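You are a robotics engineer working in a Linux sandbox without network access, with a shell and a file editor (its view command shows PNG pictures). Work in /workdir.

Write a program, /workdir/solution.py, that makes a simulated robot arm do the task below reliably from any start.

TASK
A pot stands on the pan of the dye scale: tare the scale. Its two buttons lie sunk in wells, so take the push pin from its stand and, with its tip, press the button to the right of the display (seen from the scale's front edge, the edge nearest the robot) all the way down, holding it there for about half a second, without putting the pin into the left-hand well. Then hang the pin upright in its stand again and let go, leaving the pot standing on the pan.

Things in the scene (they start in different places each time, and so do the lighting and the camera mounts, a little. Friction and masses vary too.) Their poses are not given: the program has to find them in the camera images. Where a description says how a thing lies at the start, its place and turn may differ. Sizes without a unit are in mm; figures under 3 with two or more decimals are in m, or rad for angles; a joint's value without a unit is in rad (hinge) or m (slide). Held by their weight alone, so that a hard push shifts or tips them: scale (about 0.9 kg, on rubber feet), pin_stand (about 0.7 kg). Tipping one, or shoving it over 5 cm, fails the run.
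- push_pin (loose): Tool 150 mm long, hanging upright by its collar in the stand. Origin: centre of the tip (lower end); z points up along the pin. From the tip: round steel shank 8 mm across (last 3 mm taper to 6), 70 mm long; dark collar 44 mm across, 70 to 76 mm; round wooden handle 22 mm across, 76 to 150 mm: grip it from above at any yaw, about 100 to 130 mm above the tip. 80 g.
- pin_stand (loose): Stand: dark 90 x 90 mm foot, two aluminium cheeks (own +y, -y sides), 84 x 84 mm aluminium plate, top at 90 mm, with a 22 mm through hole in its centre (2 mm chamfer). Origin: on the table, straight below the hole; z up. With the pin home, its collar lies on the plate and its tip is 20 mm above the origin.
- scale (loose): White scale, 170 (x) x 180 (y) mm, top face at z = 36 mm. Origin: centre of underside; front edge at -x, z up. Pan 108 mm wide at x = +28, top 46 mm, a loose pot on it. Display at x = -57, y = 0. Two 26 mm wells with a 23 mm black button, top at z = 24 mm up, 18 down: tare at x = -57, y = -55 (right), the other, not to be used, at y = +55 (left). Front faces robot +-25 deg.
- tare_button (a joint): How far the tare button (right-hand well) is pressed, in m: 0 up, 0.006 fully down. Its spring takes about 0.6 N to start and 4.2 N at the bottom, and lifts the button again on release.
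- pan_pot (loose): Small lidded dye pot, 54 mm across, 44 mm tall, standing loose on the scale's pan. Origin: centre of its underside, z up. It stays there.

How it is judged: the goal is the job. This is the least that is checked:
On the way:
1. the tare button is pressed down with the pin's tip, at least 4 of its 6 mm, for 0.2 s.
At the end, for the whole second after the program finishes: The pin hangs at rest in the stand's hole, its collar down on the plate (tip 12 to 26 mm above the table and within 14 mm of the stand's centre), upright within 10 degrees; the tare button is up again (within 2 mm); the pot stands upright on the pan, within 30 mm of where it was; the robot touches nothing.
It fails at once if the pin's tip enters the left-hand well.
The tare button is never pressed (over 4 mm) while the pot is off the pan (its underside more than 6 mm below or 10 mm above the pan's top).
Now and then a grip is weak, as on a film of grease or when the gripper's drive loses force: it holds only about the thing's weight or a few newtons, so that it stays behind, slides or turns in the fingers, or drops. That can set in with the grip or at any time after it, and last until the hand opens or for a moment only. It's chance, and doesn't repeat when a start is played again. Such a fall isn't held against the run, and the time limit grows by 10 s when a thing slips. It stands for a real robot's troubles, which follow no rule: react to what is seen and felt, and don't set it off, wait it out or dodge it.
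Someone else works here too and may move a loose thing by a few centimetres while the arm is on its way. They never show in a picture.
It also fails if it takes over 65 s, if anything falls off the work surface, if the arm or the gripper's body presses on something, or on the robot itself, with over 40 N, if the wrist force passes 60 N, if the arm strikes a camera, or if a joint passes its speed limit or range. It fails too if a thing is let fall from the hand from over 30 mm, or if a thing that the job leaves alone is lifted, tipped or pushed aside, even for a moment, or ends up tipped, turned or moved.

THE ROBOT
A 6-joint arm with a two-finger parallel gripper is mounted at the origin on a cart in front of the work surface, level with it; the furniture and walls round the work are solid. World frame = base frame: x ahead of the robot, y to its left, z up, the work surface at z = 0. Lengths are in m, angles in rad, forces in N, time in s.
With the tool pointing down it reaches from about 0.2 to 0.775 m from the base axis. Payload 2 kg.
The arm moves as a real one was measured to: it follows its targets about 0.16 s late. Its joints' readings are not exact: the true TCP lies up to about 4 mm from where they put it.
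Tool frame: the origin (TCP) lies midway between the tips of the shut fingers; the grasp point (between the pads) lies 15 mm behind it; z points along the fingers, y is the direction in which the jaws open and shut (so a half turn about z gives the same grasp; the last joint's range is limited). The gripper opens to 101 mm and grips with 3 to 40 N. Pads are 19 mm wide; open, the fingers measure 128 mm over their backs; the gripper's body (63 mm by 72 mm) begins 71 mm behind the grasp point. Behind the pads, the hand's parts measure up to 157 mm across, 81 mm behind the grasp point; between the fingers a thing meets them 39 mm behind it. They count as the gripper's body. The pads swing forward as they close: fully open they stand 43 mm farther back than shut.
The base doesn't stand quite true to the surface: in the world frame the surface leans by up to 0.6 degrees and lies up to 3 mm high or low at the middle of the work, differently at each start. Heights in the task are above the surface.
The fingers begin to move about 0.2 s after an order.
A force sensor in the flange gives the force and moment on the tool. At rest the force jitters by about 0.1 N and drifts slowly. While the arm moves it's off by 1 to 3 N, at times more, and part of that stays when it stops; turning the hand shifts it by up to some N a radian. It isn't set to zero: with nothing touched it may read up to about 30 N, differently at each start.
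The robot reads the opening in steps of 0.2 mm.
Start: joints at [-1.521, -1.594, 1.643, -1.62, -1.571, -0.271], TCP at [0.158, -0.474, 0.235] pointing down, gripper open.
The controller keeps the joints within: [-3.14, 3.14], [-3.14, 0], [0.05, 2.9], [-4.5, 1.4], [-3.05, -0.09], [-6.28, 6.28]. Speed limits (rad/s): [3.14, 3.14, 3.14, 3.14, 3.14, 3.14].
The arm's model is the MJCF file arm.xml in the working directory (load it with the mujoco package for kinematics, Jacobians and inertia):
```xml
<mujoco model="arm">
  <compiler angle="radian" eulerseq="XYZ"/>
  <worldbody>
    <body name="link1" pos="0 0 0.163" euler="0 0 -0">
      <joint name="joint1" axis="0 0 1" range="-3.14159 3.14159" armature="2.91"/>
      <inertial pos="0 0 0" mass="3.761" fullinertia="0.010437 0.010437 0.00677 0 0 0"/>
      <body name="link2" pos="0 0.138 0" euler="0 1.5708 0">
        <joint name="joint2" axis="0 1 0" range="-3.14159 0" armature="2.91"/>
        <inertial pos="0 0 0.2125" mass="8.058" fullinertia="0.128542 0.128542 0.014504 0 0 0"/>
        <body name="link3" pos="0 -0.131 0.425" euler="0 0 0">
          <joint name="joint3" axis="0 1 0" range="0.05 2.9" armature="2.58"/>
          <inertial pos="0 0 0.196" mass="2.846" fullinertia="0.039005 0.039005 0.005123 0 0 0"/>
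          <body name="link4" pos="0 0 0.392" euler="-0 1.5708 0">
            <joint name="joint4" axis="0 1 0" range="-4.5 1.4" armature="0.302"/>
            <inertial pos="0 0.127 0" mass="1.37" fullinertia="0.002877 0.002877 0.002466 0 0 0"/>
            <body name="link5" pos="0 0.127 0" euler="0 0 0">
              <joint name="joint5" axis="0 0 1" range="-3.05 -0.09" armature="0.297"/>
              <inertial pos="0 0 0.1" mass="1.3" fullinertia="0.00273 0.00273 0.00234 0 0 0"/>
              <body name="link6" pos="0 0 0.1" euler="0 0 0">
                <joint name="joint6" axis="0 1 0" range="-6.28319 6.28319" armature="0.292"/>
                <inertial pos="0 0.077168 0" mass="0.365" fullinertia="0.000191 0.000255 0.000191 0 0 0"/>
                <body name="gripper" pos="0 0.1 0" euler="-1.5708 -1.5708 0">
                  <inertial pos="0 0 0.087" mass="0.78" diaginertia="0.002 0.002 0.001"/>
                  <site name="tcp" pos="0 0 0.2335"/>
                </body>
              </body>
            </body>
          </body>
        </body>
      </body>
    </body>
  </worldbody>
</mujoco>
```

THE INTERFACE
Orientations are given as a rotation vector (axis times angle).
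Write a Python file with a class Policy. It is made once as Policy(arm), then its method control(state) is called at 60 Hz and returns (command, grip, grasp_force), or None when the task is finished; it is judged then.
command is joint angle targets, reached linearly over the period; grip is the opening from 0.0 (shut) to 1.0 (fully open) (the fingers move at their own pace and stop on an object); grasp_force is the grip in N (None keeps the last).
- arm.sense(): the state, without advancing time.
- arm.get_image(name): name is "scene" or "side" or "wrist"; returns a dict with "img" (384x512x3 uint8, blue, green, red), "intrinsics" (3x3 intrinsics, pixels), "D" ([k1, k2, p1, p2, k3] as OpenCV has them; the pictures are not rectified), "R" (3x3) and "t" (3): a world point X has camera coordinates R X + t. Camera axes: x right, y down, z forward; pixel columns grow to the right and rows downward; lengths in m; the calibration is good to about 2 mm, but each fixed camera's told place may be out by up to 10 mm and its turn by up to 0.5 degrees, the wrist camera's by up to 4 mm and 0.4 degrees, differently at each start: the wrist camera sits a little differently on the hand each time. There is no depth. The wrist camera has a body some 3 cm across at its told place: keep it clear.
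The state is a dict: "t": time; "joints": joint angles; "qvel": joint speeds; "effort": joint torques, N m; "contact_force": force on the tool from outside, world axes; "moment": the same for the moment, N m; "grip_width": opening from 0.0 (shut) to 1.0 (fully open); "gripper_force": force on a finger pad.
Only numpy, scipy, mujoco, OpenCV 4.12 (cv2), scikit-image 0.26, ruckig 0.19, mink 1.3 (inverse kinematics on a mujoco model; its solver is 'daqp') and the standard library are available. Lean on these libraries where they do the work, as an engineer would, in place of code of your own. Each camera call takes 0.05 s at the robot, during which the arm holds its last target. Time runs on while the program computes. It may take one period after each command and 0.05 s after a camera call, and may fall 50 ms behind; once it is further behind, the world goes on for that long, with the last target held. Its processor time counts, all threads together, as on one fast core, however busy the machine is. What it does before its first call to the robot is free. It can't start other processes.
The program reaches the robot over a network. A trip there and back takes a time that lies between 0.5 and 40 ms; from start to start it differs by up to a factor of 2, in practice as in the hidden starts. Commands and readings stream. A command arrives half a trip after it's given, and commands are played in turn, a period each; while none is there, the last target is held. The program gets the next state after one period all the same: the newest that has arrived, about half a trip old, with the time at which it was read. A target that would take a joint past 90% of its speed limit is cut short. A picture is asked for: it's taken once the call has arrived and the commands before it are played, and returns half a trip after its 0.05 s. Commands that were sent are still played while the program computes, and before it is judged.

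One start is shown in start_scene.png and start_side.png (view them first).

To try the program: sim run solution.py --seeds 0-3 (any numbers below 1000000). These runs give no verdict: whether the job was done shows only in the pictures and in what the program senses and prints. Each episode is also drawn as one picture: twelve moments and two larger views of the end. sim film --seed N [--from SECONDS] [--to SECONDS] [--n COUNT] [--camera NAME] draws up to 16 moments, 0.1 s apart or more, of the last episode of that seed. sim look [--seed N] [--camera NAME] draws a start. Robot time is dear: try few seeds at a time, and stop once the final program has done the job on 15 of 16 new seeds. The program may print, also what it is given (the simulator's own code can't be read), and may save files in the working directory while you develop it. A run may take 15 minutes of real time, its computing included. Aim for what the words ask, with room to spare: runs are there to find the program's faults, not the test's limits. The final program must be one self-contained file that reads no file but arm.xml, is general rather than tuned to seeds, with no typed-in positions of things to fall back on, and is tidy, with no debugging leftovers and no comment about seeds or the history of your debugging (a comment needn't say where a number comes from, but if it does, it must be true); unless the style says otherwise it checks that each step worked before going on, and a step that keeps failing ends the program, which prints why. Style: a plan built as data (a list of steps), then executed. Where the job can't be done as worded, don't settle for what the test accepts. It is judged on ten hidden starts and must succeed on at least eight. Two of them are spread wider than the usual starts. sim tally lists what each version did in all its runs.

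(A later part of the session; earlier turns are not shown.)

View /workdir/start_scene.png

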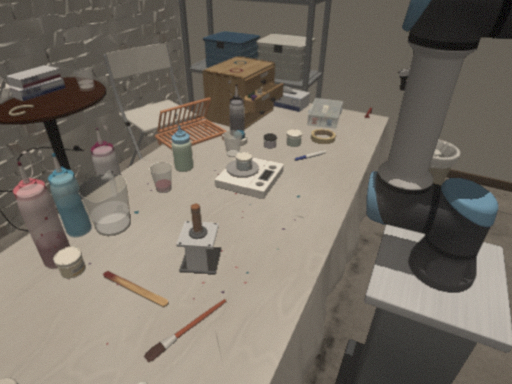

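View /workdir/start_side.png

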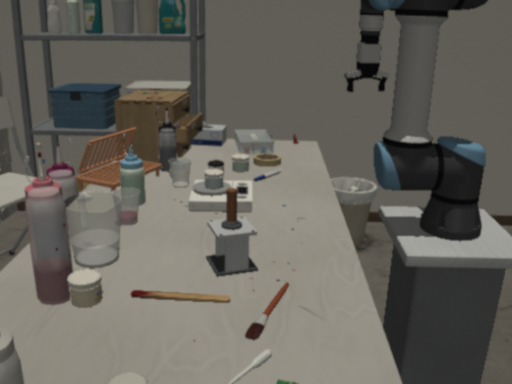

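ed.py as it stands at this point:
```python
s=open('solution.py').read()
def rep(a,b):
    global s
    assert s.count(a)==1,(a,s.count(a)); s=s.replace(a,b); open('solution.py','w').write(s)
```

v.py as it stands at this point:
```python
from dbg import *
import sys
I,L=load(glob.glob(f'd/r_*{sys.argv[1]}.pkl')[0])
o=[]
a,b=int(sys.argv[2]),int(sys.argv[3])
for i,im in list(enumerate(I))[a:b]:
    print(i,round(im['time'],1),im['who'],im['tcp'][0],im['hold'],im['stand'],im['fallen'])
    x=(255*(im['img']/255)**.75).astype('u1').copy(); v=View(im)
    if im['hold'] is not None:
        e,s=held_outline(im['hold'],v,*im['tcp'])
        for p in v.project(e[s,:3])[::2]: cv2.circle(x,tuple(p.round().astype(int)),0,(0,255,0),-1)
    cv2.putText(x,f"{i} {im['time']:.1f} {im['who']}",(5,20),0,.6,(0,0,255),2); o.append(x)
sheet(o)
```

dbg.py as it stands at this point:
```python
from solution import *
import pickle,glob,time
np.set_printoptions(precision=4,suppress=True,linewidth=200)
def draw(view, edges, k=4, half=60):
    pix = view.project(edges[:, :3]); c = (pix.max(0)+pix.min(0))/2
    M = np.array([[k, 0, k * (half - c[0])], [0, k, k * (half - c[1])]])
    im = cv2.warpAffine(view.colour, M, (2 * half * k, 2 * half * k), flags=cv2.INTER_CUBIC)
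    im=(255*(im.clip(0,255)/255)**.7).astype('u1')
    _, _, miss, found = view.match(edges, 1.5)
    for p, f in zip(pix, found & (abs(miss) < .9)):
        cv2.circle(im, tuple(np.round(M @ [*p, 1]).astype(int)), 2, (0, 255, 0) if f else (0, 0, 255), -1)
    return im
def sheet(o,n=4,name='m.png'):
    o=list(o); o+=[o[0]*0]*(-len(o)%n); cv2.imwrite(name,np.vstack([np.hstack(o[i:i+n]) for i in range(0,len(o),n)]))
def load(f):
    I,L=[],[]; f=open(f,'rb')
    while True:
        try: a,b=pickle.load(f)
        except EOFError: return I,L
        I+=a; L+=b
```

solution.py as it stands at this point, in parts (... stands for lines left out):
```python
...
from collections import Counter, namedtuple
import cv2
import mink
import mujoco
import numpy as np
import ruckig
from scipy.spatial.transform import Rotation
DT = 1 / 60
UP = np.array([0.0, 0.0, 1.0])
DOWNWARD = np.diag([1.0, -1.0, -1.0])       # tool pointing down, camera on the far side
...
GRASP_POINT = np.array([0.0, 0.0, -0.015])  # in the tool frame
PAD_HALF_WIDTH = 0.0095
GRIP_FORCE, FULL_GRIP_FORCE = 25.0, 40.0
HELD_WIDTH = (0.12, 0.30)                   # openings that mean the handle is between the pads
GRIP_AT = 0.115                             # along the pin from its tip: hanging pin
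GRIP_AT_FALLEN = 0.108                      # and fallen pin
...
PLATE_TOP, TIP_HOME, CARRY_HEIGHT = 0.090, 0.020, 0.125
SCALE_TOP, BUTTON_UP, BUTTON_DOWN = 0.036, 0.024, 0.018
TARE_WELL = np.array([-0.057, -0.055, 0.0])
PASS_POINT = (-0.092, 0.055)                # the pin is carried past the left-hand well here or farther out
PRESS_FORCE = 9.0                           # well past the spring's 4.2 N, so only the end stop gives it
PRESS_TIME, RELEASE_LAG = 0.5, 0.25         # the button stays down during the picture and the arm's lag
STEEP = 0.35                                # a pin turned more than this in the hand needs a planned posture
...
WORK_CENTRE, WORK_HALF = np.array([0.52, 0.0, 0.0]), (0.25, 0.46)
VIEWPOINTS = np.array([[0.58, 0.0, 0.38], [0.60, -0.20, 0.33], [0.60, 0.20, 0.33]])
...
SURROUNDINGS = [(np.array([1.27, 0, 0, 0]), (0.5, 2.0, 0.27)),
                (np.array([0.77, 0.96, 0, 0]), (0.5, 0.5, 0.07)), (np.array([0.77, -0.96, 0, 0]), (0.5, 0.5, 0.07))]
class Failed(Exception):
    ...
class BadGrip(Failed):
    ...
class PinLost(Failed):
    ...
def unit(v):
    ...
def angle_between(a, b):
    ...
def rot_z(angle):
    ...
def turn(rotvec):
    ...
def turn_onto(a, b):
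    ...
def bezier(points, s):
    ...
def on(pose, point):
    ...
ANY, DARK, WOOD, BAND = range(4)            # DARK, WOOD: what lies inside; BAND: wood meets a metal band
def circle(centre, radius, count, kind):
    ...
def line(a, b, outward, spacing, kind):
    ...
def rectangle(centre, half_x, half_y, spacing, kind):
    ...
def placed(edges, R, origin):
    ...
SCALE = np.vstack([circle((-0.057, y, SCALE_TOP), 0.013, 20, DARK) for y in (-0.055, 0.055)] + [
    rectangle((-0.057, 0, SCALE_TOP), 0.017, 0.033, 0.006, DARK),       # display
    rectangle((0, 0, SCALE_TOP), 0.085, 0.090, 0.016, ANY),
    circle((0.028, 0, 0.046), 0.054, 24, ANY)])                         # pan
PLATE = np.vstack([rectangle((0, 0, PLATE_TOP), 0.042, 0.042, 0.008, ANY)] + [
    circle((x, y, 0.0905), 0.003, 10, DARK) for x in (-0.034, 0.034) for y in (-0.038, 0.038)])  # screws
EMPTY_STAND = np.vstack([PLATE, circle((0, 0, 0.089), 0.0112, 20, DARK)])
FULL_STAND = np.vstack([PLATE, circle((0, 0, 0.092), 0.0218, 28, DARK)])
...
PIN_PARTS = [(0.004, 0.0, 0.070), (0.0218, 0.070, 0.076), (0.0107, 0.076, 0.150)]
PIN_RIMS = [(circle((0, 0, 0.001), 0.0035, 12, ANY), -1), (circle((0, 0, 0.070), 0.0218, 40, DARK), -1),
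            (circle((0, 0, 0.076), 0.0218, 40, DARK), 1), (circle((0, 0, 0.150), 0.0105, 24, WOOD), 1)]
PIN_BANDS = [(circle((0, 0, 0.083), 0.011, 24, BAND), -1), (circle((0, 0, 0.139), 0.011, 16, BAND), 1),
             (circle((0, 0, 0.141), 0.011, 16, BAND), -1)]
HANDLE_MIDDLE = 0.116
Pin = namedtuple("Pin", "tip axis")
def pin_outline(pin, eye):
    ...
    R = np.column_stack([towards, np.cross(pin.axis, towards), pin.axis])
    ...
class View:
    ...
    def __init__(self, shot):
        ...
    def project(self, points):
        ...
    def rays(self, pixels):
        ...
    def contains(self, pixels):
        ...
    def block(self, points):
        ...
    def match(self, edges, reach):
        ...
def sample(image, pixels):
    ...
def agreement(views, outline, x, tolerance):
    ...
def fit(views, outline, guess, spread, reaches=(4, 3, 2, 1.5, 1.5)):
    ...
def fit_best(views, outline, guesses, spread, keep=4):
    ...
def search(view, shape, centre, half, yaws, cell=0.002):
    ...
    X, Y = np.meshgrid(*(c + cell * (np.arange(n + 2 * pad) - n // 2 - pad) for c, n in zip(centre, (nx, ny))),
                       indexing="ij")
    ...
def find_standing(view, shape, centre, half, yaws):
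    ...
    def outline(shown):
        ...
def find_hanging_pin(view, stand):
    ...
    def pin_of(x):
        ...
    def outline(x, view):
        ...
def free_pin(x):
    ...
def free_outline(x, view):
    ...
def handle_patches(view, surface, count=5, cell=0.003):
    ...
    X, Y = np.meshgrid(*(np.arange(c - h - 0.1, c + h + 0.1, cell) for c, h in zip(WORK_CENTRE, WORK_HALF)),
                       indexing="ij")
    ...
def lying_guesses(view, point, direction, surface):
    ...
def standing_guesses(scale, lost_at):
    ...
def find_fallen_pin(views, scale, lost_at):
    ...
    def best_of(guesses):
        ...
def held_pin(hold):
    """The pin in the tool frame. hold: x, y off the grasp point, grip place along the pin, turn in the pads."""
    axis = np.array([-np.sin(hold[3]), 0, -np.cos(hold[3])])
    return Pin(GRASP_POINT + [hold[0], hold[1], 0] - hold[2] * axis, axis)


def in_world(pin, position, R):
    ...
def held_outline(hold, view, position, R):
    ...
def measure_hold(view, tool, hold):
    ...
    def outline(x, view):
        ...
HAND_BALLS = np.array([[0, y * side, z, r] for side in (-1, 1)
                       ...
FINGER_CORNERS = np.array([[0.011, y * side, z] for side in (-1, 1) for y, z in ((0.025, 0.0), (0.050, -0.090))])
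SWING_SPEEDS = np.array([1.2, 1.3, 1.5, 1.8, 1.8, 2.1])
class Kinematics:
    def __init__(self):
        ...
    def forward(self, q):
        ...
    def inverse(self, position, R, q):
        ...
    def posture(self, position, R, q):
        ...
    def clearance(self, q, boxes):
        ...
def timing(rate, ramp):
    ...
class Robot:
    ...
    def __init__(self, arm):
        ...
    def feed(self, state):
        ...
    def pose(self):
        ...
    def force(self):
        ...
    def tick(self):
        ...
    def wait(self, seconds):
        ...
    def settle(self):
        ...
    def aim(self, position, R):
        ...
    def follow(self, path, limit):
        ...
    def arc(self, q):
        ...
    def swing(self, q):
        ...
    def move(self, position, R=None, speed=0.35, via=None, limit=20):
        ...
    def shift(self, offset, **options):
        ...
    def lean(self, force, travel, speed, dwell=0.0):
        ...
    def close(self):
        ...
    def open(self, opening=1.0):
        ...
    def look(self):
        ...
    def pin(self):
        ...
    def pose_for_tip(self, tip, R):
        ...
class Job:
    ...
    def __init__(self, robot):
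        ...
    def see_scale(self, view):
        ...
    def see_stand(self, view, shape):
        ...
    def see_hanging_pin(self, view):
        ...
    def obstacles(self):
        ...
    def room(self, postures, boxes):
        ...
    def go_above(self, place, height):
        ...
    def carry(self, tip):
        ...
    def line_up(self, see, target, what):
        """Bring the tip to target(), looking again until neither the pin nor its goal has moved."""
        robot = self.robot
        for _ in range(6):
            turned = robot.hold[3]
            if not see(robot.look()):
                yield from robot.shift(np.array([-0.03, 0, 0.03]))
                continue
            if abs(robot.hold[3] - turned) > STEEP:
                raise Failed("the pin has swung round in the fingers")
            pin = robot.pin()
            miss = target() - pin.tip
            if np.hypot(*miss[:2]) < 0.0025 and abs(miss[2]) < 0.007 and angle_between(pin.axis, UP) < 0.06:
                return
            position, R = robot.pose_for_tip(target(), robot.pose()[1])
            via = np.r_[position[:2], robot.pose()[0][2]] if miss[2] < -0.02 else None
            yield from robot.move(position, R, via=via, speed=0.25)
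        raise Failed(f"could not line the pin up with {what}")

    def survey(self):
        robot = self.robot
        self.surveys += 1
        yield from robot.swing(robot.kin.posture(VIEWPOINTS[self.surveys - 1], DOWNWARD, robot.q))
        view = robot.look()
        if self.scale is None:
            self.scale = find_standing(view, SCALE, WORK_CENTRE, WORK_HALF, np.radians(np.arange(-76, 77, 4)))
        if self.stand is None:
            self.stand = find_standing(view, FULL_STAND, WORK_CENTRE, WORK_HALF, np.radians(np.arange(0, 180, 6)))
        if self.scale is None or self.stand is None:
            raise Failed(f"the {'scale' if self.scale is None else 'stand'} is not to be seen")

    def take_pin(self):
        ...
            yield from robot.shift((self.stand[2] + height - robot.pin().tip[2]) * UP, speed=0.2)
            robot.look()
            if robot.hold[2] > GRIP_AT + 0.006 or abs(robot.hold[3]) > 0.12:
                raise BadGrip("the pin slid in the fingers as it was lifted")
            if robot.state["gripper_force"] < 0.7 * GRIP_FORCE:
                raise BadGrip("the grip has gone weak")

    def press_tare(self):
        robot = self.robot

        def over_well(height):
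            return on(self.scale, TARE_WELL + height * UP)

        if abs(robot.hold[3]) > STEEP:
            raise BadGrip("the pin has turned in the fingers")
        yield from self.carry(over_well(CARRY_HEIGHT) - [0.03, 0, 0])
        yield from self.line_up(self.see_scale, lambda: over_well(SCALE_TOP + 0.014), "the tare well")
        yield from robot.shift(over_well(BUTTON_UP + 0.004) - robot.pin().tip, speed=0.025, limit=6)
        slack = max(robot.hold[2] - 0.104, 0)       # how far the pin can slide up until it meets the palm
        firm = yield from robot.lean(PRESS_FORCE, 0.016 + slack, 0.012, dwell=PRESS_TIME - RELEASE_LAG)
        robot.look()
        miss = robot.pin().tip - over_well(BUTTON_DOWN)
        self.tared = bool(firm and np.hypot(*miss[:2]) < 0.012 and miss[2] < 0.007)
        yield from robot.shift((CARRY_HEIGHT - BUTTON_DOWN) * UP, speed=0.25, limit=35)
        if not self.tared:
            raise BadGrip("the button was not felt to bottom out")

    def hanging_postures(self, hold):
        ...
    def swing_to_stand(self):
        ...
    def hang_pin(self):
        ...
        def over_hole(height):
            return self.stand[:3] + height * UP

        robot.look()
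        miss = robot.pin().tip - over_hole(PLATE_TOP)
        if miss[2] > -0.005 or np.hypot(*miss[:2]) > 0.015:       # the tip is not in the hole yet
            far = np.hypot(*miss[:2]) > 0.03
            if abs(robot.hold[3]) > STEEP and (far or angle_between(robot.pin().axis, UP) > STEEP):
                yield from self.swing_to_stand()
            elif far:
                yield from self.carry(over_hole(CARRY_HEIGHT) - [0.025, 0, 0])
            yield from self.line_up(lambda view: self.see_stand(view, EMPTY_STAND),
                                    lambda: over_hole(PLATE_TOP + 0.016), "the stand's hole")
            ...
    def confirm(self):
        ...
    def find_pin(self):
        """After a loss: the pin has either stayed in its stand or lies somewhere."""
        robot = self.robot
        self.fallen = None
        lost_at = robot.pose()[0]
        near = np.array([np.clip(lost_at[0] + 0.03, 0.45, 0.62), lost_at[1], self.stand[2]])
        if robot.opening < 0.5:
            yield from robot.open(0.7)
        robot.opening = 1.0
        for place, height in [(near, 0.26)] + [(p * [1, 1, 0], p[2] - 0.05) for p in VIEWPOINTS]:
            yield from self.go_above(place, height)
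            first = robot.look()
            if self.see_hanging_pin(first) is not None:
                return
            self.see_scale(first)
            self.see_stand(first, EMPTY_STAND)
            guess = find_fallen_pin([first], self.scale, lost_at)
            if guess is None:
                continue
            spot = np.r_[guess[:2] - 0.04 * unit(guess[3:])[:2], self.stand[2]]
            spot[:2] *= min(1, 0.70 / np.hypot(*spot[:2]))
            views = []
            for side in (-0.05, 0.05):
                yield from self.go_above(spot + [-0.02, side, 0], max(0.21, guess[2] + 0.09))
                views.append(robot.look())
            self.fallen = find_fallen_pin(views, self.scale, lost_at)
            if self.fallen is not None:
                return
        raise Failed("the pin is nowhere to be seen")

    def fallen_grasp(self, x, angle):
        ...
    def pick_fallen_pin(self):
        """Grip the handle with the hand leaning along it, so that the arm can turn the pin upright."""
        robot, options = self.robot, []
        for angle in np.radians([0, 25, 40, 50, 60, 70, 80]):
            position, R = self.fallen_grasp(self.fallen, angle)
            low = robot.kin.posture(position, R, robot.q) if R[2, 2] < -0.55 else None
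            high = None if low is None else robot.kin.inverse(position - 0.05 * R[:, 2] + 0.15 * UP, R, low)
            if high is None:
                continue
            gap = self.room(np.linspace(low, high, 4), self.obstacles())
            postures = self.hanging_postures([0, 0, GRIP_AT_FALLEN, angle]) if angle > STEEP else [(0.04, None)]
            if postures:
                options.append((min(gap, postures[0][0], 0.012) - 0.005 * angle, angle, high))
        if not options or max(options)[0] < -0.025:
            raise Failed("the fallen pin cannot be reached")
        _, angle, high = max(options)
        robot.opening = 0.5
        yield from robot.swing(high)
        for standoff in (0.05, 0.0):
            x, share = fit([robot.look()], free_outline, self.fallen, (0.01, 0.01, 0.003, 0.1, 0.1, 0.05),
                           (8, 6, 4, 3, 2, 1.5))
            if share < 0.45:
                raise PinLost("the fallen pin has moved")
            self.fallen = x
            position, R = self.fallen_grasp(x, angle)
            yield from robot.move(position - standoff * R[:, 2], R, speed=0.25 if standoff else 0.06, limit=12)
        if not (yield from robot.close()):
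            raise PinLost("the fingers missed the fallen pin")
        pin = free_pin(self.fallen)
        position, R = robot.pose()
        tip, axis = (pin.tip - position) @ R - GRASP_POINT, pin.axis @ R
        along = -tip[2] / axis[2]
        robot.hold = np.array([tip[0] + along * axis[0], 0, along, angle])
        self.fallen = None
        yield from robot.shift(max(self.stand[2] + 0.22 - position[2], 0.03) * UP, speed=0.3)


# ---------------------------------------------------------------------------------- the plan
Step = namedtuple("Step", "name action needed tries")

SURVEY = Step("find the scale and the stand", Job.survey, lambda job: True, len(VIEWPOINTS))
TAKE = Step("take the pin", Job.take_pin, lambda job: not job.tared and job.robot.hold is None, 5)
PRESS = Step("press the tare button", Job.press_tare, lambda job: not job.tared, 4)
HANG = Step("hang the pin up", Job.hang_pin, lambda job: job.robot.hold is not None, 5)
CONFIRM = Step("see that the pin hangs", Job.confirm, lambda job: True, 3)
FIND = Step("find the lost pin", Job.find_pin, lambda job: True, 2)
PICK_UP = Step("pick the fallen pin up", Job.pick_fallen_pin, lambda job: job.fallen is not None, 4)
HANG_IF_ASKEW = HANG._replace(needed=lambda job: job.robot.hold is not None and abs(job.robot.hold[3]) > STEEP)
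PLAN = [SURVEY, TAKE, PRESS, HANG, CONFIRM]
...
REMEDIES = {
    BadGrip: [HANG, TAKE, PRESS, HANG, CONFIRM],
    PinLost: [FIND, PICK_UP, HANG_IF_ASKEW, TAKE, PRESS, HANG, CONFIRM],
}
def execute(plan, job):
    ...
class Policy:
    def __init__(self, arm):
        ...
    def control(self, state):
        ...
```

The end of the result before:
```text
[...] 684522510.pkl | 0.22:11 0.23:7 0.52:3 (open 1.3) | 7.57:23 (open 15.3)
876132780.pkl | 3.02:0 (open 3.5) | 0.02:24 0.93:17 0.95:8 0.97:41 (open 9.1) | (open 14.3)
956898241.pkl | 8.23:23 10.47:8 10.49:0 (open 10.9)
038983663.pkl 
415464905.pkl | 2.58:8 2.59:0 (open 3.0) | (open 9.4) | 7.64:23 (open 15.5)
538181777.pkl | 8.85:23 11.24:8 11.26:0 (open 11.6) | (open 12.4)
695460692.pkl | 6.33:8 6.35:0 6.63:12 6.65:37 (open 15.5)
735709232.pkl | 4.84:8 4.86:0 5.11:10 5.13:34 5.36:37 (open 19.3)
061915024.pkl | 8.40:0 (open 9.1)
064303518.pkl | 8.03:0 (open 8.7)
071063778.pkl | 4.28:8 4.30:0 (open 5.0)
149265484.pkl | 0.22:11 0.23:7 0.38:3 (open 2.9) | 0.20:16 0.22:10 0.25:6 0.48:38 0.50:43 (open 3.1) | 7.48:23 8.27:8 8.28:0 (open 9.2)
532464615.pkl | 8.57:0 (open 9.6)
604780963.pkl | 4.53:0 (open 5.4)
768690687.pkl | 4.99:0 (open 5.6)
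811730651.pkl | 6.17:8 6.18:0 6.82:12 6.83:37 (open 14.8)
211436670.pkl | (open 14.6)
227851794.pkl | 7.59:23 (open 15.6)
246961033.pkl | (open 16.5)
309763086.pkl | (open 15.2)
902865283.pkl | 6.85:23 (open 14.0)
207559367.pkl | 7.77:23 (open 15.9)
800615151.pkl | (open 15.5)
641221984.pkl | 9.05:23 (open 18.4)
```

```bash
cd /workdir; python - <<'E'
from ed import rep,s
rep("robot.opening = 0.5\n","robot.opening = 0.42\n")
rep("for standoff in (0.05, 0.0):","for standoff, speed in ((0.05, 0.12), (0.0, 0.03)):")
rep("speed=0.25 if standoff else 0.06, limit=12)","speed=speed, limit=8)")
rep("if robot.opening < 0.5:","if robot.opening < 0.7:")
E
cat > drop.py <<'E'
_Q=Policy
class Policy(_Q):
    t0=None; seen=set()
    def control(s,st):
        r=super().control(st); k=_stack(s.commands)
        if s.t0 is None and k[:2]==['press_tare','shift'] and JOB.tared: s.t0=st['t']
        key=tuple(k[:2])
        if key not in s.seen and key in (('take_pin','go_above'),('press_tare','carry'),('hang_pin','carry')):
            s.seen.add(key); a=_rng.uniform(0,6.28); d=np.r_[.04*np.cos(a),.04*np.sin(a),0,.15]
            s.pending=(key,d)
            if key[0]=='press_tare': JOB.scale=JOB.scale+d
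            else: JOB.stand=JOB.stand+d
        if r is not None and s.t0 is not None and s.t0<=st['t']<s.t0+.7: return r[0],.3,r[2]
        return r
_rng=np.random.default_rng()
_ga=Job.go_above; _ca=Job.carry
def _off():
    a=_rng.uniform(0,6.28); return np.r_[.04*np.cos(a),.04*np.sin(a),0]
def ga(self,place,h):
    return _ga(self,place[:3]+(_off() if place is self.stand else 0),h)
def ca(self,tip): return _ca(self,tip+_off())
Job.go_above=ga; Job.carry=ca
E
sed -i 's/^def ga(/def go_above(/; s/^def ca(/def carry(/; s/Job.go_above=ga; Job.carry=ca/Job.go_above=go_above; Job.carry=carry/' drop.py
cat solution.py tail.py > dev.py; cat dev.py drop.py > devdrop.py; sim run devdrop.py --seeds 40-42
```

```text
seed 40: ran (60.43 s, 1.61 s of it while the program computed)
  peaks (forces smoothed over 0.04 s; joint_speed as a share of its limit): {'wrist_N': 12.65, 'joint_speed': 0.5}
  printed:
    15.7 s, press the tare button: the pin slipped out of the fingers
    34.4 s, hang the pin up: could not line the pin up with the stand's hole
    40.5 s, hang the pin up: could not line the pin up with the stand's hole
    46.8 s, hang the pin up: could not line the pin up with the stand's hole
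    53.0 s, hang the pin up: could not line the pin up with the stand's hole
    59.1 s, hang the pin up: could not line the pin up with the stand's hole
    Giving up: could not hang the pin up in 5 tries.
    d/r_1799214770998526824.pkl survey@0.0 take_pin@1.9 press_tare@8.5 find_pin@15.7 pick_fallen_pin@19.9 hang_pin@27.7 settle@34.4 hang_pin@34.5 settle@40.5 hang_pin@40.7 settle@46.8 hang_pin@46.9 settle@53.0 hang_pin@53.1 end@59.1
    slide [117 117 117 118 117 141 141 140 140 139 139 139 139 139 139 139 139 138 139 139 139 139 139 139 139 139 139 139 139 139 139 138 139 139 139 139 139 139 138 139] turn [-0.01 -0.01 -0.01 -0.01 -0.01  1.39  1.39  1.39  1.39  1.39  1.39  1.39  1.39  1.39  1.39  1.39  1.39  1.39  1.39  1.39  1.39  1.39  1.39  1.39  1.39  1.39  1.39  1.39  1.39  1.39  1.39  1.39  1.39
      1.39  1.39  1.39  1.39  1.39  1.39  1.39]
    scale [ 0.5348 -0.1772  0.0017 -0.3529] moved mm [36.  18.7  2.8] stand [0.5837 0.1505 0.0015 2.9849] moved mm [38.9  2.4  0.3] 
seed 41: ran (36.58 s, 1.11 s of it while the program computed)
  peaks (forces smoothed over 0.04 s; joint_speed as a share of its limit): {'wrist_N': 12.61, 'joint_speed': 0.38}
  printed:
    15.8 s, press the tare button: the pin slipped out of the fingers
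    Done: the scale is tared and the pin hangs in its stand.
    d/r_1799214770980612248.pkl survey@0.0 take_pin@1.8 press_tare@8.7 find_pin@15.8 pick_fallen_pin@19.8 hang_pin@26.6 confirm@33.5 end@35.2
    slide [119 118 119 119 119 113 114 114 114 113] turn [ 0.02  0.    0.01  0.01  0.   -0.02 -0.01 -0.01 -0.02 -0.02]
    scale [0.5321 0.0997 0.0055 0.2584] moved mm [ 7.  39.7  2.9] stand [ 0.6553 -0.25    0.012   0.1052] moved mm [39.  11.2  4.5] 
seed 42: ran (35.12 s, 1.08 s of it while the program computed)
  peaks (forces smoothed over 0.04 s; joint_speed as a share of its limit): {'wrist_N': 11.71, 'joint_speed': 0.38}
  printed:
    15.0 s, press the tare button: the pin slipped out of the fingers
    Done: the scale is tared and the pin hangs in its stand.
    d/r_1799214770913912118.pkl survey@0.0 take_pin@1.9 press_tare@8.3 find_pin@15.0 pick_fallen_pin@18.8 hang_pin@25.4 confirm@32.0 end@33.8
    slide [117 117 117 117 117 118 117 118 117 117] turn [0.01 0.01 0.01 0.01 0.   0.01 0.01 0.   0.   0.  ]
    scale [0.6587 0.2048 0.0067 0.1609] moved mm [34.7 20.4  2.2] stand [ 0.6054 -0.0539  0.007   0.2922] moved mm [38.7 24.9  2.4] 
seed 40 drawn, picture: /workdir/pics/film_38_40.png
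seed 41 drawn, picture: /workdir/pics/film_38_41.png
seed 42 drawn, picture: /workdir/pics/film_38_42.png
3 run
```

```bash
cd /workdir; python v.py 998526824 8 20
```

View /workdir/m.png

```text
8 14.6 press_tare [ 0.4638 -0.2116  0.1211] [-0.0005 -0.0025  0.1173 -0.0128] [0.5837 0.1505 0.0015 2.9849] None
9 17.3 find_pin [ 0.4932 -0.2113  0.2613] None [0.5837 0.1505 0.0015 2.9849] None
10 18.8 find_pin [ 0.3576 -0.1927  0.2117] None [0.5837 0.1505 0.0015 2.9849] None
11 19.9 find_pin [ 0.3573 -0.093   0.2115] None [0.5837 0.1505 0.0015 2.9849] None
12 21.9 pick_fallen_pin [ 0.3416 -0.126   0.2063] None [0.5837 0.1505 0.0015 2.9849] [ 0.3436 -0.1283  0.0157 -0.66    0.7371 -0.1425]
13 23.8 pick_fallen_pin [ 0.3451 -0.1267  0.0541] None [0.5837 0.1505 0.0015 2.9849] [ 0.3469 -0.1287  0.0136 -0.6646  0.7397 -0.1331]
14 27.7 hang_pin [ 0.3552 -0.138   0.2211] [-0.0345 -0.0021  0.1409  1.3918] [0.5837 0.1505 0.0015 2.9849] None
15 29.6 line_up [0.578  0.1573 0.2557] [-0.034  -0.0019  0.1408  1.3884] [0.5837 0.1505 0.0015 2.9849] None
16 30.4 line_up [0.5486 0.1575 0.2855] [-0.0335 -0.002   0.1403  1.3909] [0.5837 0.1505 0.0015 2.9849] None
17 31.2 line_up [0.5187 0.1575 0.3154] [-0.0327 -0.0021  0.1396  1.3908] [0.5837 0.1505 0.0015 2.9849] None
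18 32.0 line_up [0.4887 0.1575 0.3454] [-0.0322 -0.0021  0.1391  1.391 ] [0.5837 0.1505 0.0015 2.9849] None
19 32.8 line_up [0.4586 0.1575 0.3755] [-0.0319 -0.0021  0.1389  1.3906] [0.5837 0.1505 0.0015 2.9849] None
```

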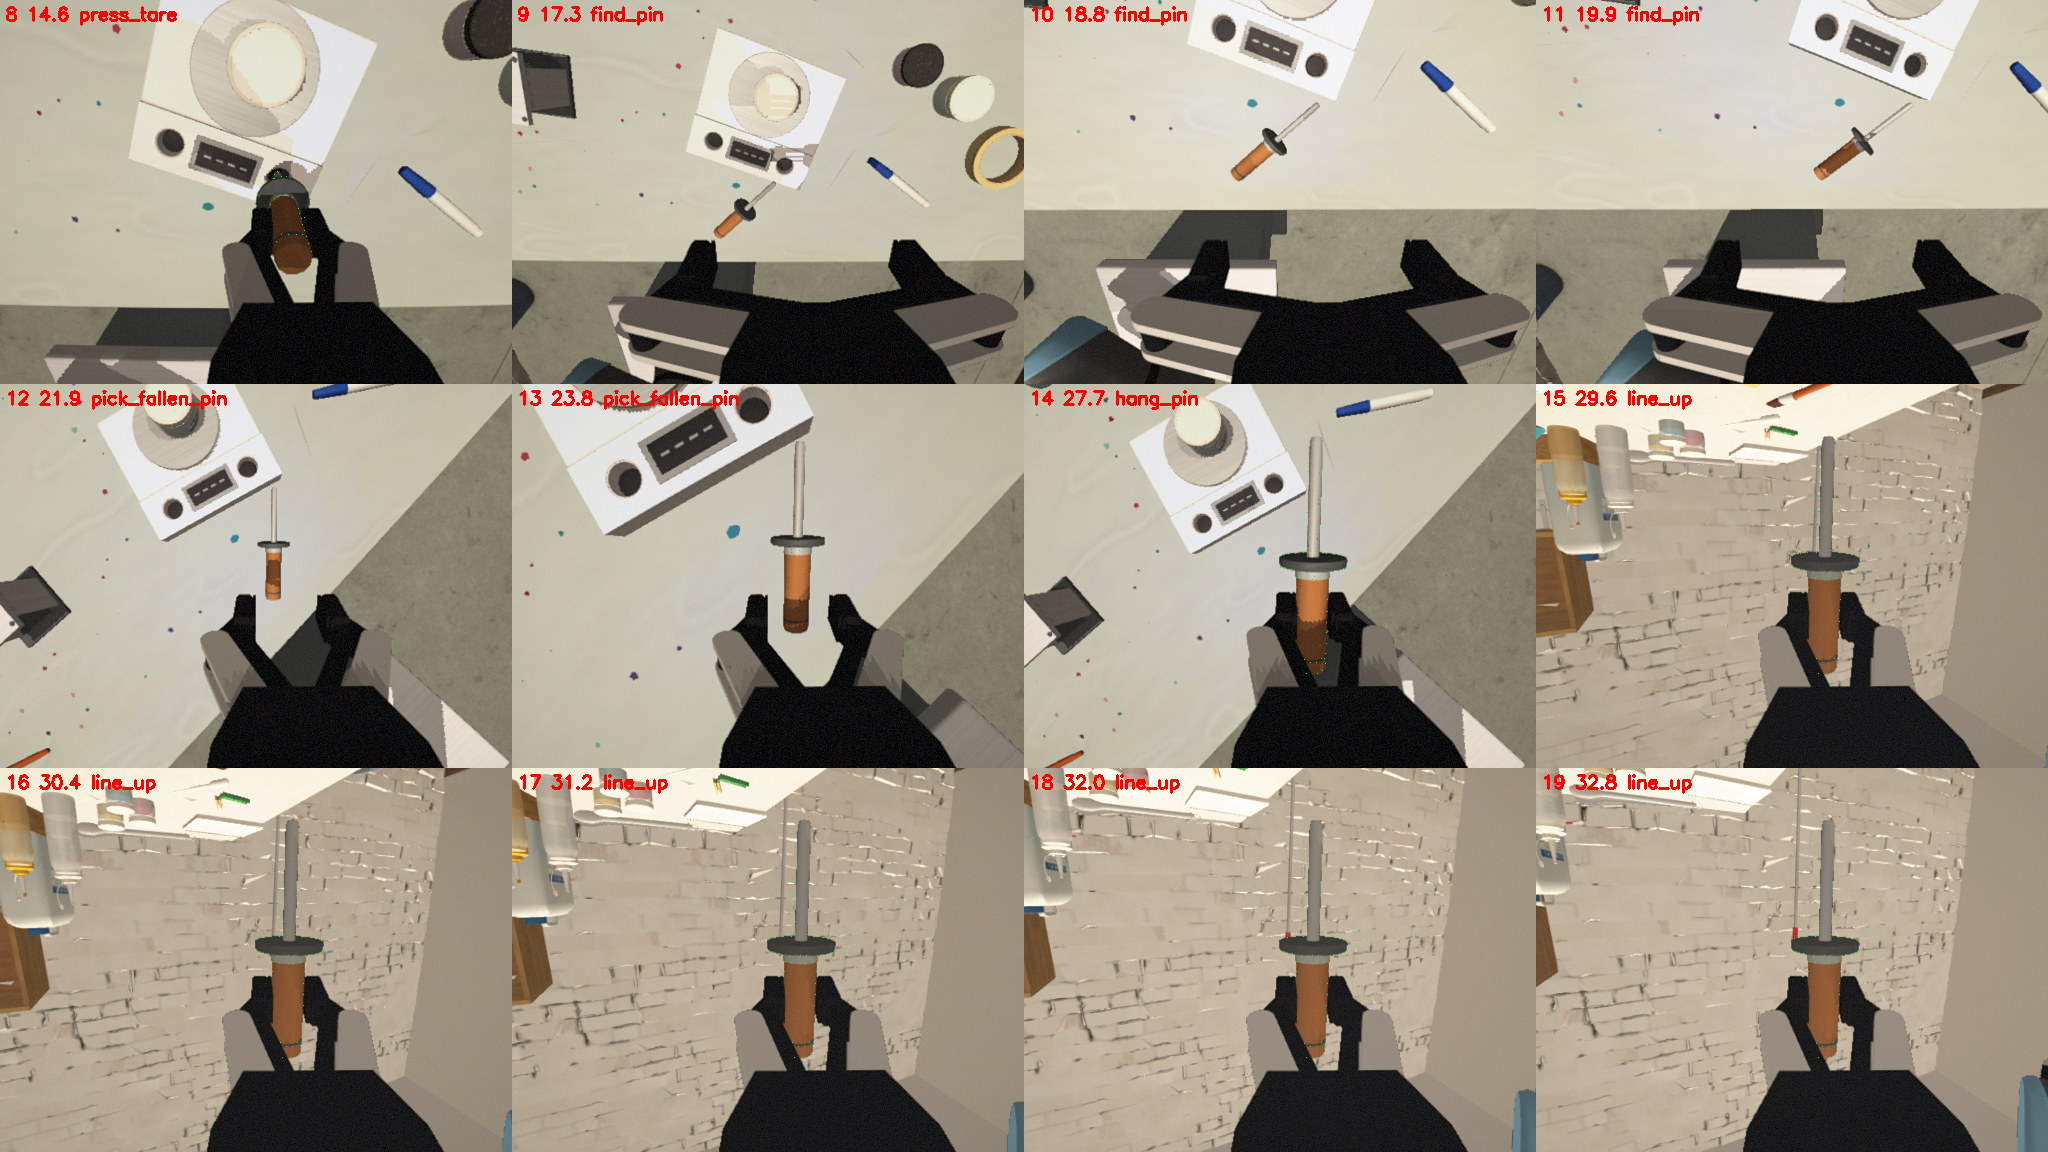

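```bash
cd /workdir; python - <<'E'
from ed import rep,s
rep('''    """The pin in the tool frame. hold: x, y off the grasp point, grip place along the pin, turn in the pads."""
    axis = np.array([-np.sin(hold[3]), 0, -np.cos(hold[3])])
    return Pin(GRASP_POINT + [hold[0], hold[1], 0] - hold[2] * axis, axis)
''','''    """The pin in the tool frame. hold: two offsets across the pin, where along it is gripped, its turn in the pads."""
    c, s = np.cos(hold[3]), np.sin(hold[3])
    axis = np.array([-s, 0, -c])
    return Pin(GRASP_POINT + [c * hold[0], hold[1], -s * hold[0]] - hold[2] * axis, axis)
''')
rep('''        tip, axis = (pin.tip - position) @ R - GRASP_POINT, pin.axis @ R
        along = -tip[2] / axis[2]
        robot.hold = np.array([tip[0] + along * axis[0], 0, along, angle])
''','''        tip = ((pin.tip - position) @ R - GRASP_POINT) @ turn([0, angle, 0])
        robot.hold = np.array([tip[0], 0, tip[2], angle])
''')
rep('''        robot.look()
        miss = robot.pin().tip - over_hole(PLATE_TOP)
''','''        def see_hole(view):
            """A steep grip can point the camera over the stand: then its last seen place has to do."""
            return self.see_stand(view, EMPTY_STAND) or abs(robot.hold[3]) > STEEP

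        robot.look()
        miss = robot.pin().tip - over_hole(PLATE_TOP)
''')
rep('''self.line_up(lambda view: self.see_stand(view, EMPTY_STAND),
                                    lambda: over''','''self.line_up(see_hole, lambda: over''')
rep('''        _, angle, high = max(options)
''','''        _, angle, high = max(options)
''')
E
python - <<'E'
from dbg import *
h=np.array([.003,0,.11,1.1]); t=(held_pin(h).tip-GRASP_POINT)@turn([0,1.1,0]); print(t)
E
python -m pyflakes solution.py 2>&1 | head; awk 'length>120' solution.py; sed -n '/^class Job/,$p' solution.py
cat solution.py tail.py > dev.py; cat dev.py drop.py > devdrop.py; sim run devdrop.py --seeds 40,43
```

```text
[0.003 0.    0.11 ]
class Job:
    """What is known of the scene, and the steps. A step raises Failed unless it has seen that it worked."""

    def __init__(self, robot):
        self.robot = robot
        self.scale = self.stand = self.fallen = None
        self.tared = False
        self.surveys = 0

    def see_scale(self, view):
        pose = find_standing(view, SCALE, self.scale[:3], (0.08, 0.08),
                             self.scale[3] + np.radians(np.arange(-28, 29, 4)))
        self.scale = self.scale if pose is None else pose
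        return pose is not None

    def see_stand(self, view, shape):
        pose = find_standing(view, shape, self.stand[:3], (0.08, 0.08), np.radians(np.arange(0, 180, 6)))
        self.stand = self.stand if pose is None else pose
        return pose is not None

    def see_hanging_pin(self, view):
        self.see_stand(view, FULL_STAND)
        return find_hanging_pin(view, self.stand)

    def obstacles(self):
        """Boxes round the scale, the space its pot may take, and the stand."""
        return [(self.scale, (0.085, 0.090, SCALE_TOP)),
                (np.r_[on(self.scale, [0.028, 0, 0]), self.scale[3]], (0.05, 0.05, 0.09)),
                (self.stand, (0.045, 0.045, PLATE_TOP))]

    def room(self, postures, boxes):
        """The arm's least clearance in some postures, marked down if it reaches low beyond the searched patch."""
        gap, beyond = (min(self.robot.kin.clearance(q, b) for q in postures) for b in (boxes, SURROUNDINGS))
        return min(gap, 0.04) + 0.3 * min(beyond, 0)

    def go_above(self, place, height):
        """Bring the hand, pointing down, to `height` over a place, rising first."""
        robot = self.robot
        position, R = robot.pose()
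        goal = np.array([place[0], place[1], place[2] + height])
        askew = Rotation.from_matrix(R @ DOWNWARD.T).magnitude() > 0.5
        safe = place[2] + (0.26 if askew else min(height, 0.21))
        if position[2] < safe - 0.01:
            yield from robot.shift((safe - position[2]) * UP)
        if askew:
            goal_q = robot.kin.posture(np.array([*goal[:2], max(goal[2], safe)]), DOWNWARD, robot.q)
            if goal_q is None:
                raise Failed("the place is out of reach")
            yield from robot.swing(goal_q)
        yield from robot.move(goal, DOWNWARD)

    def carry(self, tip):
        """Carry the upright pin until its tip is at `tip`, round the front of the scale's left-hand well."""
        robot = self.robot
        rise = max(tip[2], self.stand[2] + CARRY_HEIGHT) - robot.pin().tip[2]
        if rise > 0.01:
            yield from robot.shift(rise * UP)
        position, R = robot.pose_for_tip(tip, DOWNWARD)
        a, b = ((p - self.scale[:3]) @ rot_z(self.scale[3]) for p in (robot.pin().tip, tip))
        via = (robot.pose()[0] + position) / 2
        if (a[1] - PASS_POINT[1]) * (b[1] - PASS_POINT[1]) < 0:
            s = (PASS_POINT[1] - a[1]) / (b[1] - a[1])
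            bow = (a[0] + s * (b[0] - a[0]) - PASS_POINT[0]) / (2 * s * (1 - s))
            via -= np.clip(bow, 0, 0.2) * rot_z(self.scale[3])[:, 0]
        yield from robot.move(position, R, via=via, speed=0.32)

    def line_up(self, see, target, what):
        """Bring the tip to target(), looking again until neither the pin nor its goal has moved."""
        robot = self.robot
        for _ in range(6):
            turned = robot.hold[3]
            if not see(robot.look()):
                yield from robot.shift(np.array([-0.03, 0, 0.03]))
                continue
            if abs(robot.hold[3] - turned) > STEEP:
                raise Failed("the pin has swung round in the fingers")
            pin = robot.pin()
            miss = target() - pin.tip
            if np.hypot(*miss[:2]) < 0.0025 and abs(miss[2]) < 0.007 and angle_between(pin.axis, UP) < 0.06:
                return
            position, R = robot.pose_for_tip(target(), robot.pose()[1])
            via = np.r_[position[:2], robot.pose()[0][2]] if miss[2] < -0.02 else None
            yield from robot.move(position, R, via=via, speed=0.25)
        raise Failed(f"could not line the pin up with {what}")

    def survey(self):
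        robot = self.robot
        self.surveys += 1
        yield from robot.swing(robot.kin.posture(VIEWPOINTS[self.surveys - 1], DOWNWARD, robot.q))
        view = robot.look()
        if self.scale is None:
            self.scale = find_standing(view, SCALE, WORK_CENTRE, WORK_HALF, np.radians(np.arange(-76, 77, 4)))
        if self.stand is None:
            self.stand = find_standing(view, FULL_STAND, WORK_CENTRE, WORK_HALF, np.radians(np.arange(0, 180, 6)))
        if self.scale is None or self.stand is None:
            raise Failed(f"the {'scale' if self.scale is None else 'stand'} is not to be seen")

    def take_pin(self):
        robot = self.robot
        robot.opening = 1.0
        yield from self.go_above(self.stand, 0.21)
        for _ in range(6):
            pin = self.see_hanging_pin(robot.look())
            if pin is None:
                raise PinLost("the pin is not to be seen in its stand")
            grasp = pin.tip + GRIP_AT * UP - DOWNWARD @ GRASP_POINT
            miss = grasp - robot.pose()[0]
            if np.linalg.norm(miss) < 0.003:
                break
            if np.hypot(*miss[:2]) > 0.012 and miss[2] < -0.02:
                yield from robot.shift(miss * [1, 1, 0])
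            else:
                yield from robot.move(grasp, speed=0.15, limit=12)
        else:
            raise Failed("the stand keeps moving")
        if not (yield from robot.close()):
            yield from robot.open()
            raise Failed("the fingers missed the handle")
        robot.hold = np.array([0, 0, GRIP_AT, 0])
        for height in (TIP_HOME + 0.045, CARRY_HEIGHT):
            yield from robot.shift((self.stand[2] + height - robot.pin().tip[2]) * UP, speed=0.2)
            robot.look()
            if robot.hold[2] > GRIP_AT + 0.006 or abs(robot.hold[3]) > 0.12:
                raise BadGrip("the pin slid in the fingers as it was lifted")
            if robot.state["gripper_force"] < 0.7 * GRIP_FORCE:
                raise BadGrip("the grip has gone weak")

    def press_tare(self):
        robot = self.robot

        def over_well(height):
            return on(self.scale, TARE_WELL + height * UP)

        if abs(robot.hold[3]) > STEEP:
            raise BadGrip("the pin has turned in the fingers")
        yield from self.carry(over_well(CARRY_HEIGHT) - [0.03, 0, 0])
        yield from self.line_up(self.see_scale, lambda: over_well(SCALE_TOP + 0.014), "the tare well")
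        yield from robot.shift(over_well(BUTTON_UP + 0.004) - robot.pin().tip, speed=0.025, limit=6)
        slack = max(robot.hold[2] - 0.104, 0)       # how far the pin can slide up until it meets the palm
        firm = yield from robot.lean(PRESS_FORCE, 0.016 + slack, 0.012, dwell=PRESS_TIME - RELEASE_LAG)
        robot.look()
        miss = robot.pin().tip - over_well(BUTTON_DOWN)
        self.tared = bool(firm and np.hypot(*miss[:2]) < 0.012 and miss[2] < 0.007)
        yield from robot.shift((CARRY_HEIGHT - BUTTON_DOWN) * UP, speed=0.25, limit=35)
        if not self.tared:
            raise BadGrip("the button was not felt to bottom out")

    def hanging_postures(self, hold):
        """Ways to hang a pin that is held at an angle: (clearance, joints above the stand), best first."""
        robot, pin, found = self.robot, held_pin(hold), []
        to_robot = np.arctan2(-self.stand[1], -self.stand[0])
        tilted = DOWNWARD @ turn([0, -hold[3], 0])
        for heading in to_robot + np.radians(np.arange(-120, 121, 20)):
            R = rot_z(heading - np.arctan2(-tilted[1, 2], -tilted[0, 2])) @ tilted
            home = self.stand[:3] + TIP_HOME * UP - R @ pin.tip
            low = robot.kin.posture(home, R, robot.q)
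            high = None if low is None else robot.kin.inverse(home + 0.13 * UP, R, low)
            if high is not None and np.sin(-high[4]) > 0.4:
                room = self.room((low, high), self.obstacles()[:2])
                found.append((room - 0.002 * np.abs(high - robot.q).max(), high))
        return sorted(found, key=lambda f: -f[0])

    def swing_to_stand(self):
        """Bring a pin that is held at an angle upright over the stand, high above everything."""
        robot = self.robot
        rise = self.stand[2] + 0.22 - robot.pose()[0][2]
        if rise > 0.02:
            yield from robot.shift(rise * UP)
        for room, goal in self.hanging_postures(robot.hold):
            path = bezier(robot.arc(goal), np.linspace(0.1, 0.9, 9)[:, None])
            if room > -0.015 and self.room(path, self.obstacles()) > -0.005:
                yield from robot.swing(goal)
                return
        raise Failed("there is no room to hang the pin the way it is held")

    def hang_pin(self):
        robot = self.robot

        def over_hole(height):
            return self.stand[:3] + height * UP

        def see_hole(view):
            """A steep grip can point the camera over the stand: then its last seen place has to do."""
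            return self.see_stand(view, EMPTY_STAND) or abs(robot.hold[3]) > STEEP

        robot.look()
        miss = robot.pin().tip - over_hole(PLATE_TOP)
        if miss[2] > -0.005 or np.hypot(*miss[:2]) > 0.015:       # the tip is not in the hole yet
            far = np.hypot(*miss[:2]) > 0.03
            if abs(robot.hold[3]) > STEEP and (far or angle_between(robot.pin().axis, UP) > STEEP):
                yield from self.swing_to_stand()
            elif far:
                yield from self.carry(over_hole(CARRY_HEIGHT) - [0.025, 0, 0])
            yield from self.line_up(see_hole, lambda: over_hole(PLATE_TOP + 0.016), "the stand's hole")
            yield from robot.shift(over_hole(PLATE_TOP - 0.008) - robot.pin().tip, speed=0.025, limit=6)
            robot.look()
        drop = robot.pin().tip[2] - over_hole(TIP_HOME + 0.005)[2]
        if drop > 0:
            yield from robot.shift(-drop * UP, speed=0.06, limit=9)
        yield from robot.lean(3.5, 0.010, 0.009)
        robot.look()
        if robot.pin().tip[2] > over_hole(TIP_HOME + 0.010)[2]:
            raise Failed("the collar has not come down on the plate")
        steep = abs(robot.hold[3]) > STEEP
        yield from robot.open(0.7)
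        if steep:
            yield from robot.shift(-0.05 * robot.pose()[1][:, 2] + 0.02 * UP, speed=0.2)

    def confirm(self):
        yield from self.go_above(self.stand, 0.21)
        if self.see_hanging_pin(self.robot.look()) is None:
            raise PinLost("the pin does not hang in its stand")

    def find_pin(self):
        """After a loss: the pin has either stayed in its stand or lies somewhere."""
        robot = self.robot
        self.fallen = None
        lost_at = robot.pose()[0]
        near = np.array([np.clip(lost_at[0] + 0.03, 0.45, 0.62), lost_at[1], self.stand[2]])
        if robot.opening < 0.7:
            yield from robot.open(0.7)
        robot.opening = 1.0
        for place, height in [(near, 0.26)] + [(p * [1, 1, 0], p[2] - 0.05) for p in VIEWPOINTS]:
            yield from self.go_above(place, height)
            first = robot.look()
            if self.see_hanging_pin(first) is not None:
                return
            self.see_scale(first)
            self.see_stand(first, EMPTY_STAND)
            guess = find_fallen_pin([first], self.scale, lost_at)
            if guess is None:
                continue
            spot = np.r_[guess[:2] - 0.04 * unit(guess[3:])[:2], self.stand[2]]
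            spot[:2] *= min(1, 0.70 / np.hypot(*spot[:2]))
            views = []
            for side in (-0.05, 0.05):
                yield from self.go_above(spot + [-0.02, side, 0], max(0.21, guess[2] + 0.09))
                views.append(robot.look())
            self.fallen = find_fallen_pin(views, self.scale, lost_at)
            if self.fallen is not None:
                return
        raise Failed("the pin is nowhere to be seen")

    def fallen_grasp(self, x, angle):
        """The tool pose that grips a fallen pin with the hand at `angle` to it, camera uppermost."""
        pin = free_pin(x)
        across = unit(np.cross(UP, pin.axis))
        above = np.cross(pin.axis, across)
        z = -np.cos(angle) * pin.axis - np.sin(angle) * above
        R = np.column_stack([np.cross(across, z), across, z]) if angle else turn_onto(-UP, z) @ DOWNWARD
        position = pin.tip + (GRIP_AT_FALLEN if angle else GRIP_AT) * pin.axis - R @ GRASP_POINT
        ground = min(pin.tip[2] + s * pin.axis[2] - r * above[2] for r, *ends in PIN_PARTS for s in ends)
        fingertips = position[2] - PAD_HALF_WIDTH * abs(R[2, 0])
        return position + max(ground + 0.006 - fingertips, 0) * UP, R

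    def pick_fallen_pin(self):
        """Grip the handle with the hand leaning along it, so that the arm can turn the pin upright."""
        robot, options = self.robot, []
        for angle in np.radians([0, 25, 40, 50, 60, 70, 80]):
            position, R = self.fallen_grasp(self.fallen, angle)
            low = robot.kin.posture(position, R, robot.q) if R[2, 2] < -0.55 else None
            high = None if low is None else robot.kin.inverse(position - 0.05 * R[:, 2] + 0.15 * UP, R, low)
            if high is None:
                continue
            gap = self.room(np.linspace(low, high, 4), self.obstacles())
            postures = self.hanging_postures([0, 0, GRIP_AT_FALLEN, angle]) if angle > STEEP else [(0.04, None)]
            if postures:
                options.append((min(gap, postures[0][0], 0.012) - 0.005 * angle, angle, high))
        if not options or max(options)[0] < -0.025:
            raise Failed("the fallen pin cannot be reached")
        _, angle, high = max(options)
        robot.opening = 0.42
        yield from robot.swing(high)
        for standoff, speed in ((0.05, 0.12), (0.0, 0.03)):
            x, share = fit([robot.look()], free_outline, self.fallen, (0.01, 0.01, 0.003, 0.1, 0.1, 0.05),
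                           (8, 6, 4, 3, 2, 1.5))
            if share < 0.45:
                raise PinLost("the fallen pin has moved")
            self.fallen = x
            position, R = self.fallen_grasp(x, angle)
            yield from robot.move(position - standoff * R[:, 2], R, speed=speed, limit=8)
        if not (yield from robot.close()):
            raise PinLost("the fingers missed the fallen pin")
        pin = free_pin(self.fallen)
        position, R = robot.pose()
        tip = ((pin.tip - position) @ R - GRASP_POINT) @ turn([0, angle, 0])
        robot.hold = np.array([tip[0], 0, tip[2], angle])
        self.fallen = None
        yield from robot.shift(max(self.stand[2] + 0.22 - position[2], 0.03) * UP, speed=0.3)


# ---------------------------------------------------------------------------------- the plan
Step = namedtuple("Step", "name action needed tries")

SURVEY = Step("find the scale and the stand", Job.survey, lambda job: True, len(VIEWPOINTS))
TAKE = Step("take the pin", Job.take_pin, lambda job: not job.tared and job.robot.hold is None, 5)
PRESS = Step("press the tare button", Job.press_tare, lambda job: not job.tared, 4)
HANG = Step("hang the pin up", Job.hang_pin, lambda job: job.robot.hold is not None, 5)
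CONFIRM = Step("see that the pin hangs", Job.confirm, lambda job: True, 3)
FIND = Step("find the lost pin", Job.find_pin, lambda job: True, 2)
PICK_UP = Step("pick the fallen pin up", Job.pick_fallen_pin, lambda job: job.fallen is not None, 4)
HANG_IF_ASKEW = HANG._replace(needed=lambda job: job.robot.hold is not None and abs(job.robot.hold[3]) > STEEP)

PLAN = [SURVEY, TAKE, PRESS, HANG, CONFIRM]

# What replaces the rest of the plan after a mishap. After any other failure the step is tried again.
REMEDIES = {
    BadGrip: [HANG, TAKE, PRESS, HANG, CONFIRM],
    PinLost: [FIND, PICK_UP, HANG_IF_ASKEW, TAKE, PRESS, HANG, CONFIRM],
}


def execute(plan, job):
    queue, failures, failed = list(plan), Counter(), None
    while queue:
        step = queue.pop(0)
        if not step.needed(job):
            continue
        try:
            if step is failed:
                yield from job.robot.settle()
            failed = None
            yield from step.action(job)
        except Failed as failure:
            failed = step
            failures[step.name] += 1
            print(f"{job.robot.state['t']:.1f} s, {step.name}: {failure}")
            if failures[step.name] >= step.tries:
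                print(f"Giving up: could not {step.name} in {step.tries} tries.")
                return
            if isinstance(failure, PinLost):
                job.robot.hold = None
            queue = list(REMEDIES.get(type(failure), [step] + queue))
    print("Done: the scale is tared and the pin hangs in its stand.")


class Policy:
    def __init__(self, arm):
        self.robot = Robot(arm)
        self.commands = execute(PLAN, Job(self.robot))

    def control(self, state):
        self.robot.feed(state)
        return next(self.commands, None)
seed 40: ran (36.83 s, 1.31 s of it while the program computed)
  peaks (forces smoothed over 0.04 s; joint_speed as a share of its limit): {'wrist_N': 12.54, 'joint_speed': 0.38}
  printed:
    15.7 s, press the tare button: the pin slipped out of the fingers
    Done: the scale is tared and the pin hangs in its stand.
    d/r_1799214883253129297.pkl survey@0.0 take_pin@1.9 press_tare@8.5 find_pin@15.7 pick_fallen_pin@19.6 hang_pin@26.6 confirm@33.8 end@35.5
    slide [117 117 117 117 116 118 119 118 118 116] turn [-0.01 -0.01 -0.01 -0.01 -0.03  0.    0.01  0.    0.01 -0.01]
    scale [ 0.5347 -0.1769  0.0012 -0.3522] moved mm [19.  35.5  2.5] stand [0.5835 0.1505 0.0017 2.9843] moved mm [36.  34.1  0.8] 
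seed 43: ran (44.84 s, 1.53 s of it while the program computed)
  peaks (forces smoothed over 0.04 s; joint_speed as a share of its limit): {'wrist_N': 15.38, 'joint_speed': 0.38}
  printed:
    7.5 s, take the pin: the grip has gone weak
    24.6 s, press the tare button: the pin slipped out of the fingers
    Done: the scale is tared and the pin hangs in its stand.
    d/r_1799214883404415942.pkl survey@0.0 take_pin@1.9 hang_pin@7.5 take_pin@10.7 press_tare@17.2 find_pin@24.6 pick_fallen_pin@28.6 hang_pin@35.3 confirm@41.8 end@43.5
    slide [117 117 115 118 118 118 118 109 117 118 118 118 117] turn [ 0.01  0.01  0.01  0.01  0.01  0.01  0.01  0.01 -0.    0.    0.    0.   -0.  ]
    scale [0.4805 0.0843 0.004  0.2694] moved mm [21.7 33.6  4.4] stand [ 0.5857 -0.0759  0.0072  2.9037] moved mm [32.  36.4  3.4] 
seed 40 drawn, picture: /workdir/pics/film_40_40.png
seed 43 drawn, picture: /workdir/pics/film_40_43.png
2 run
```

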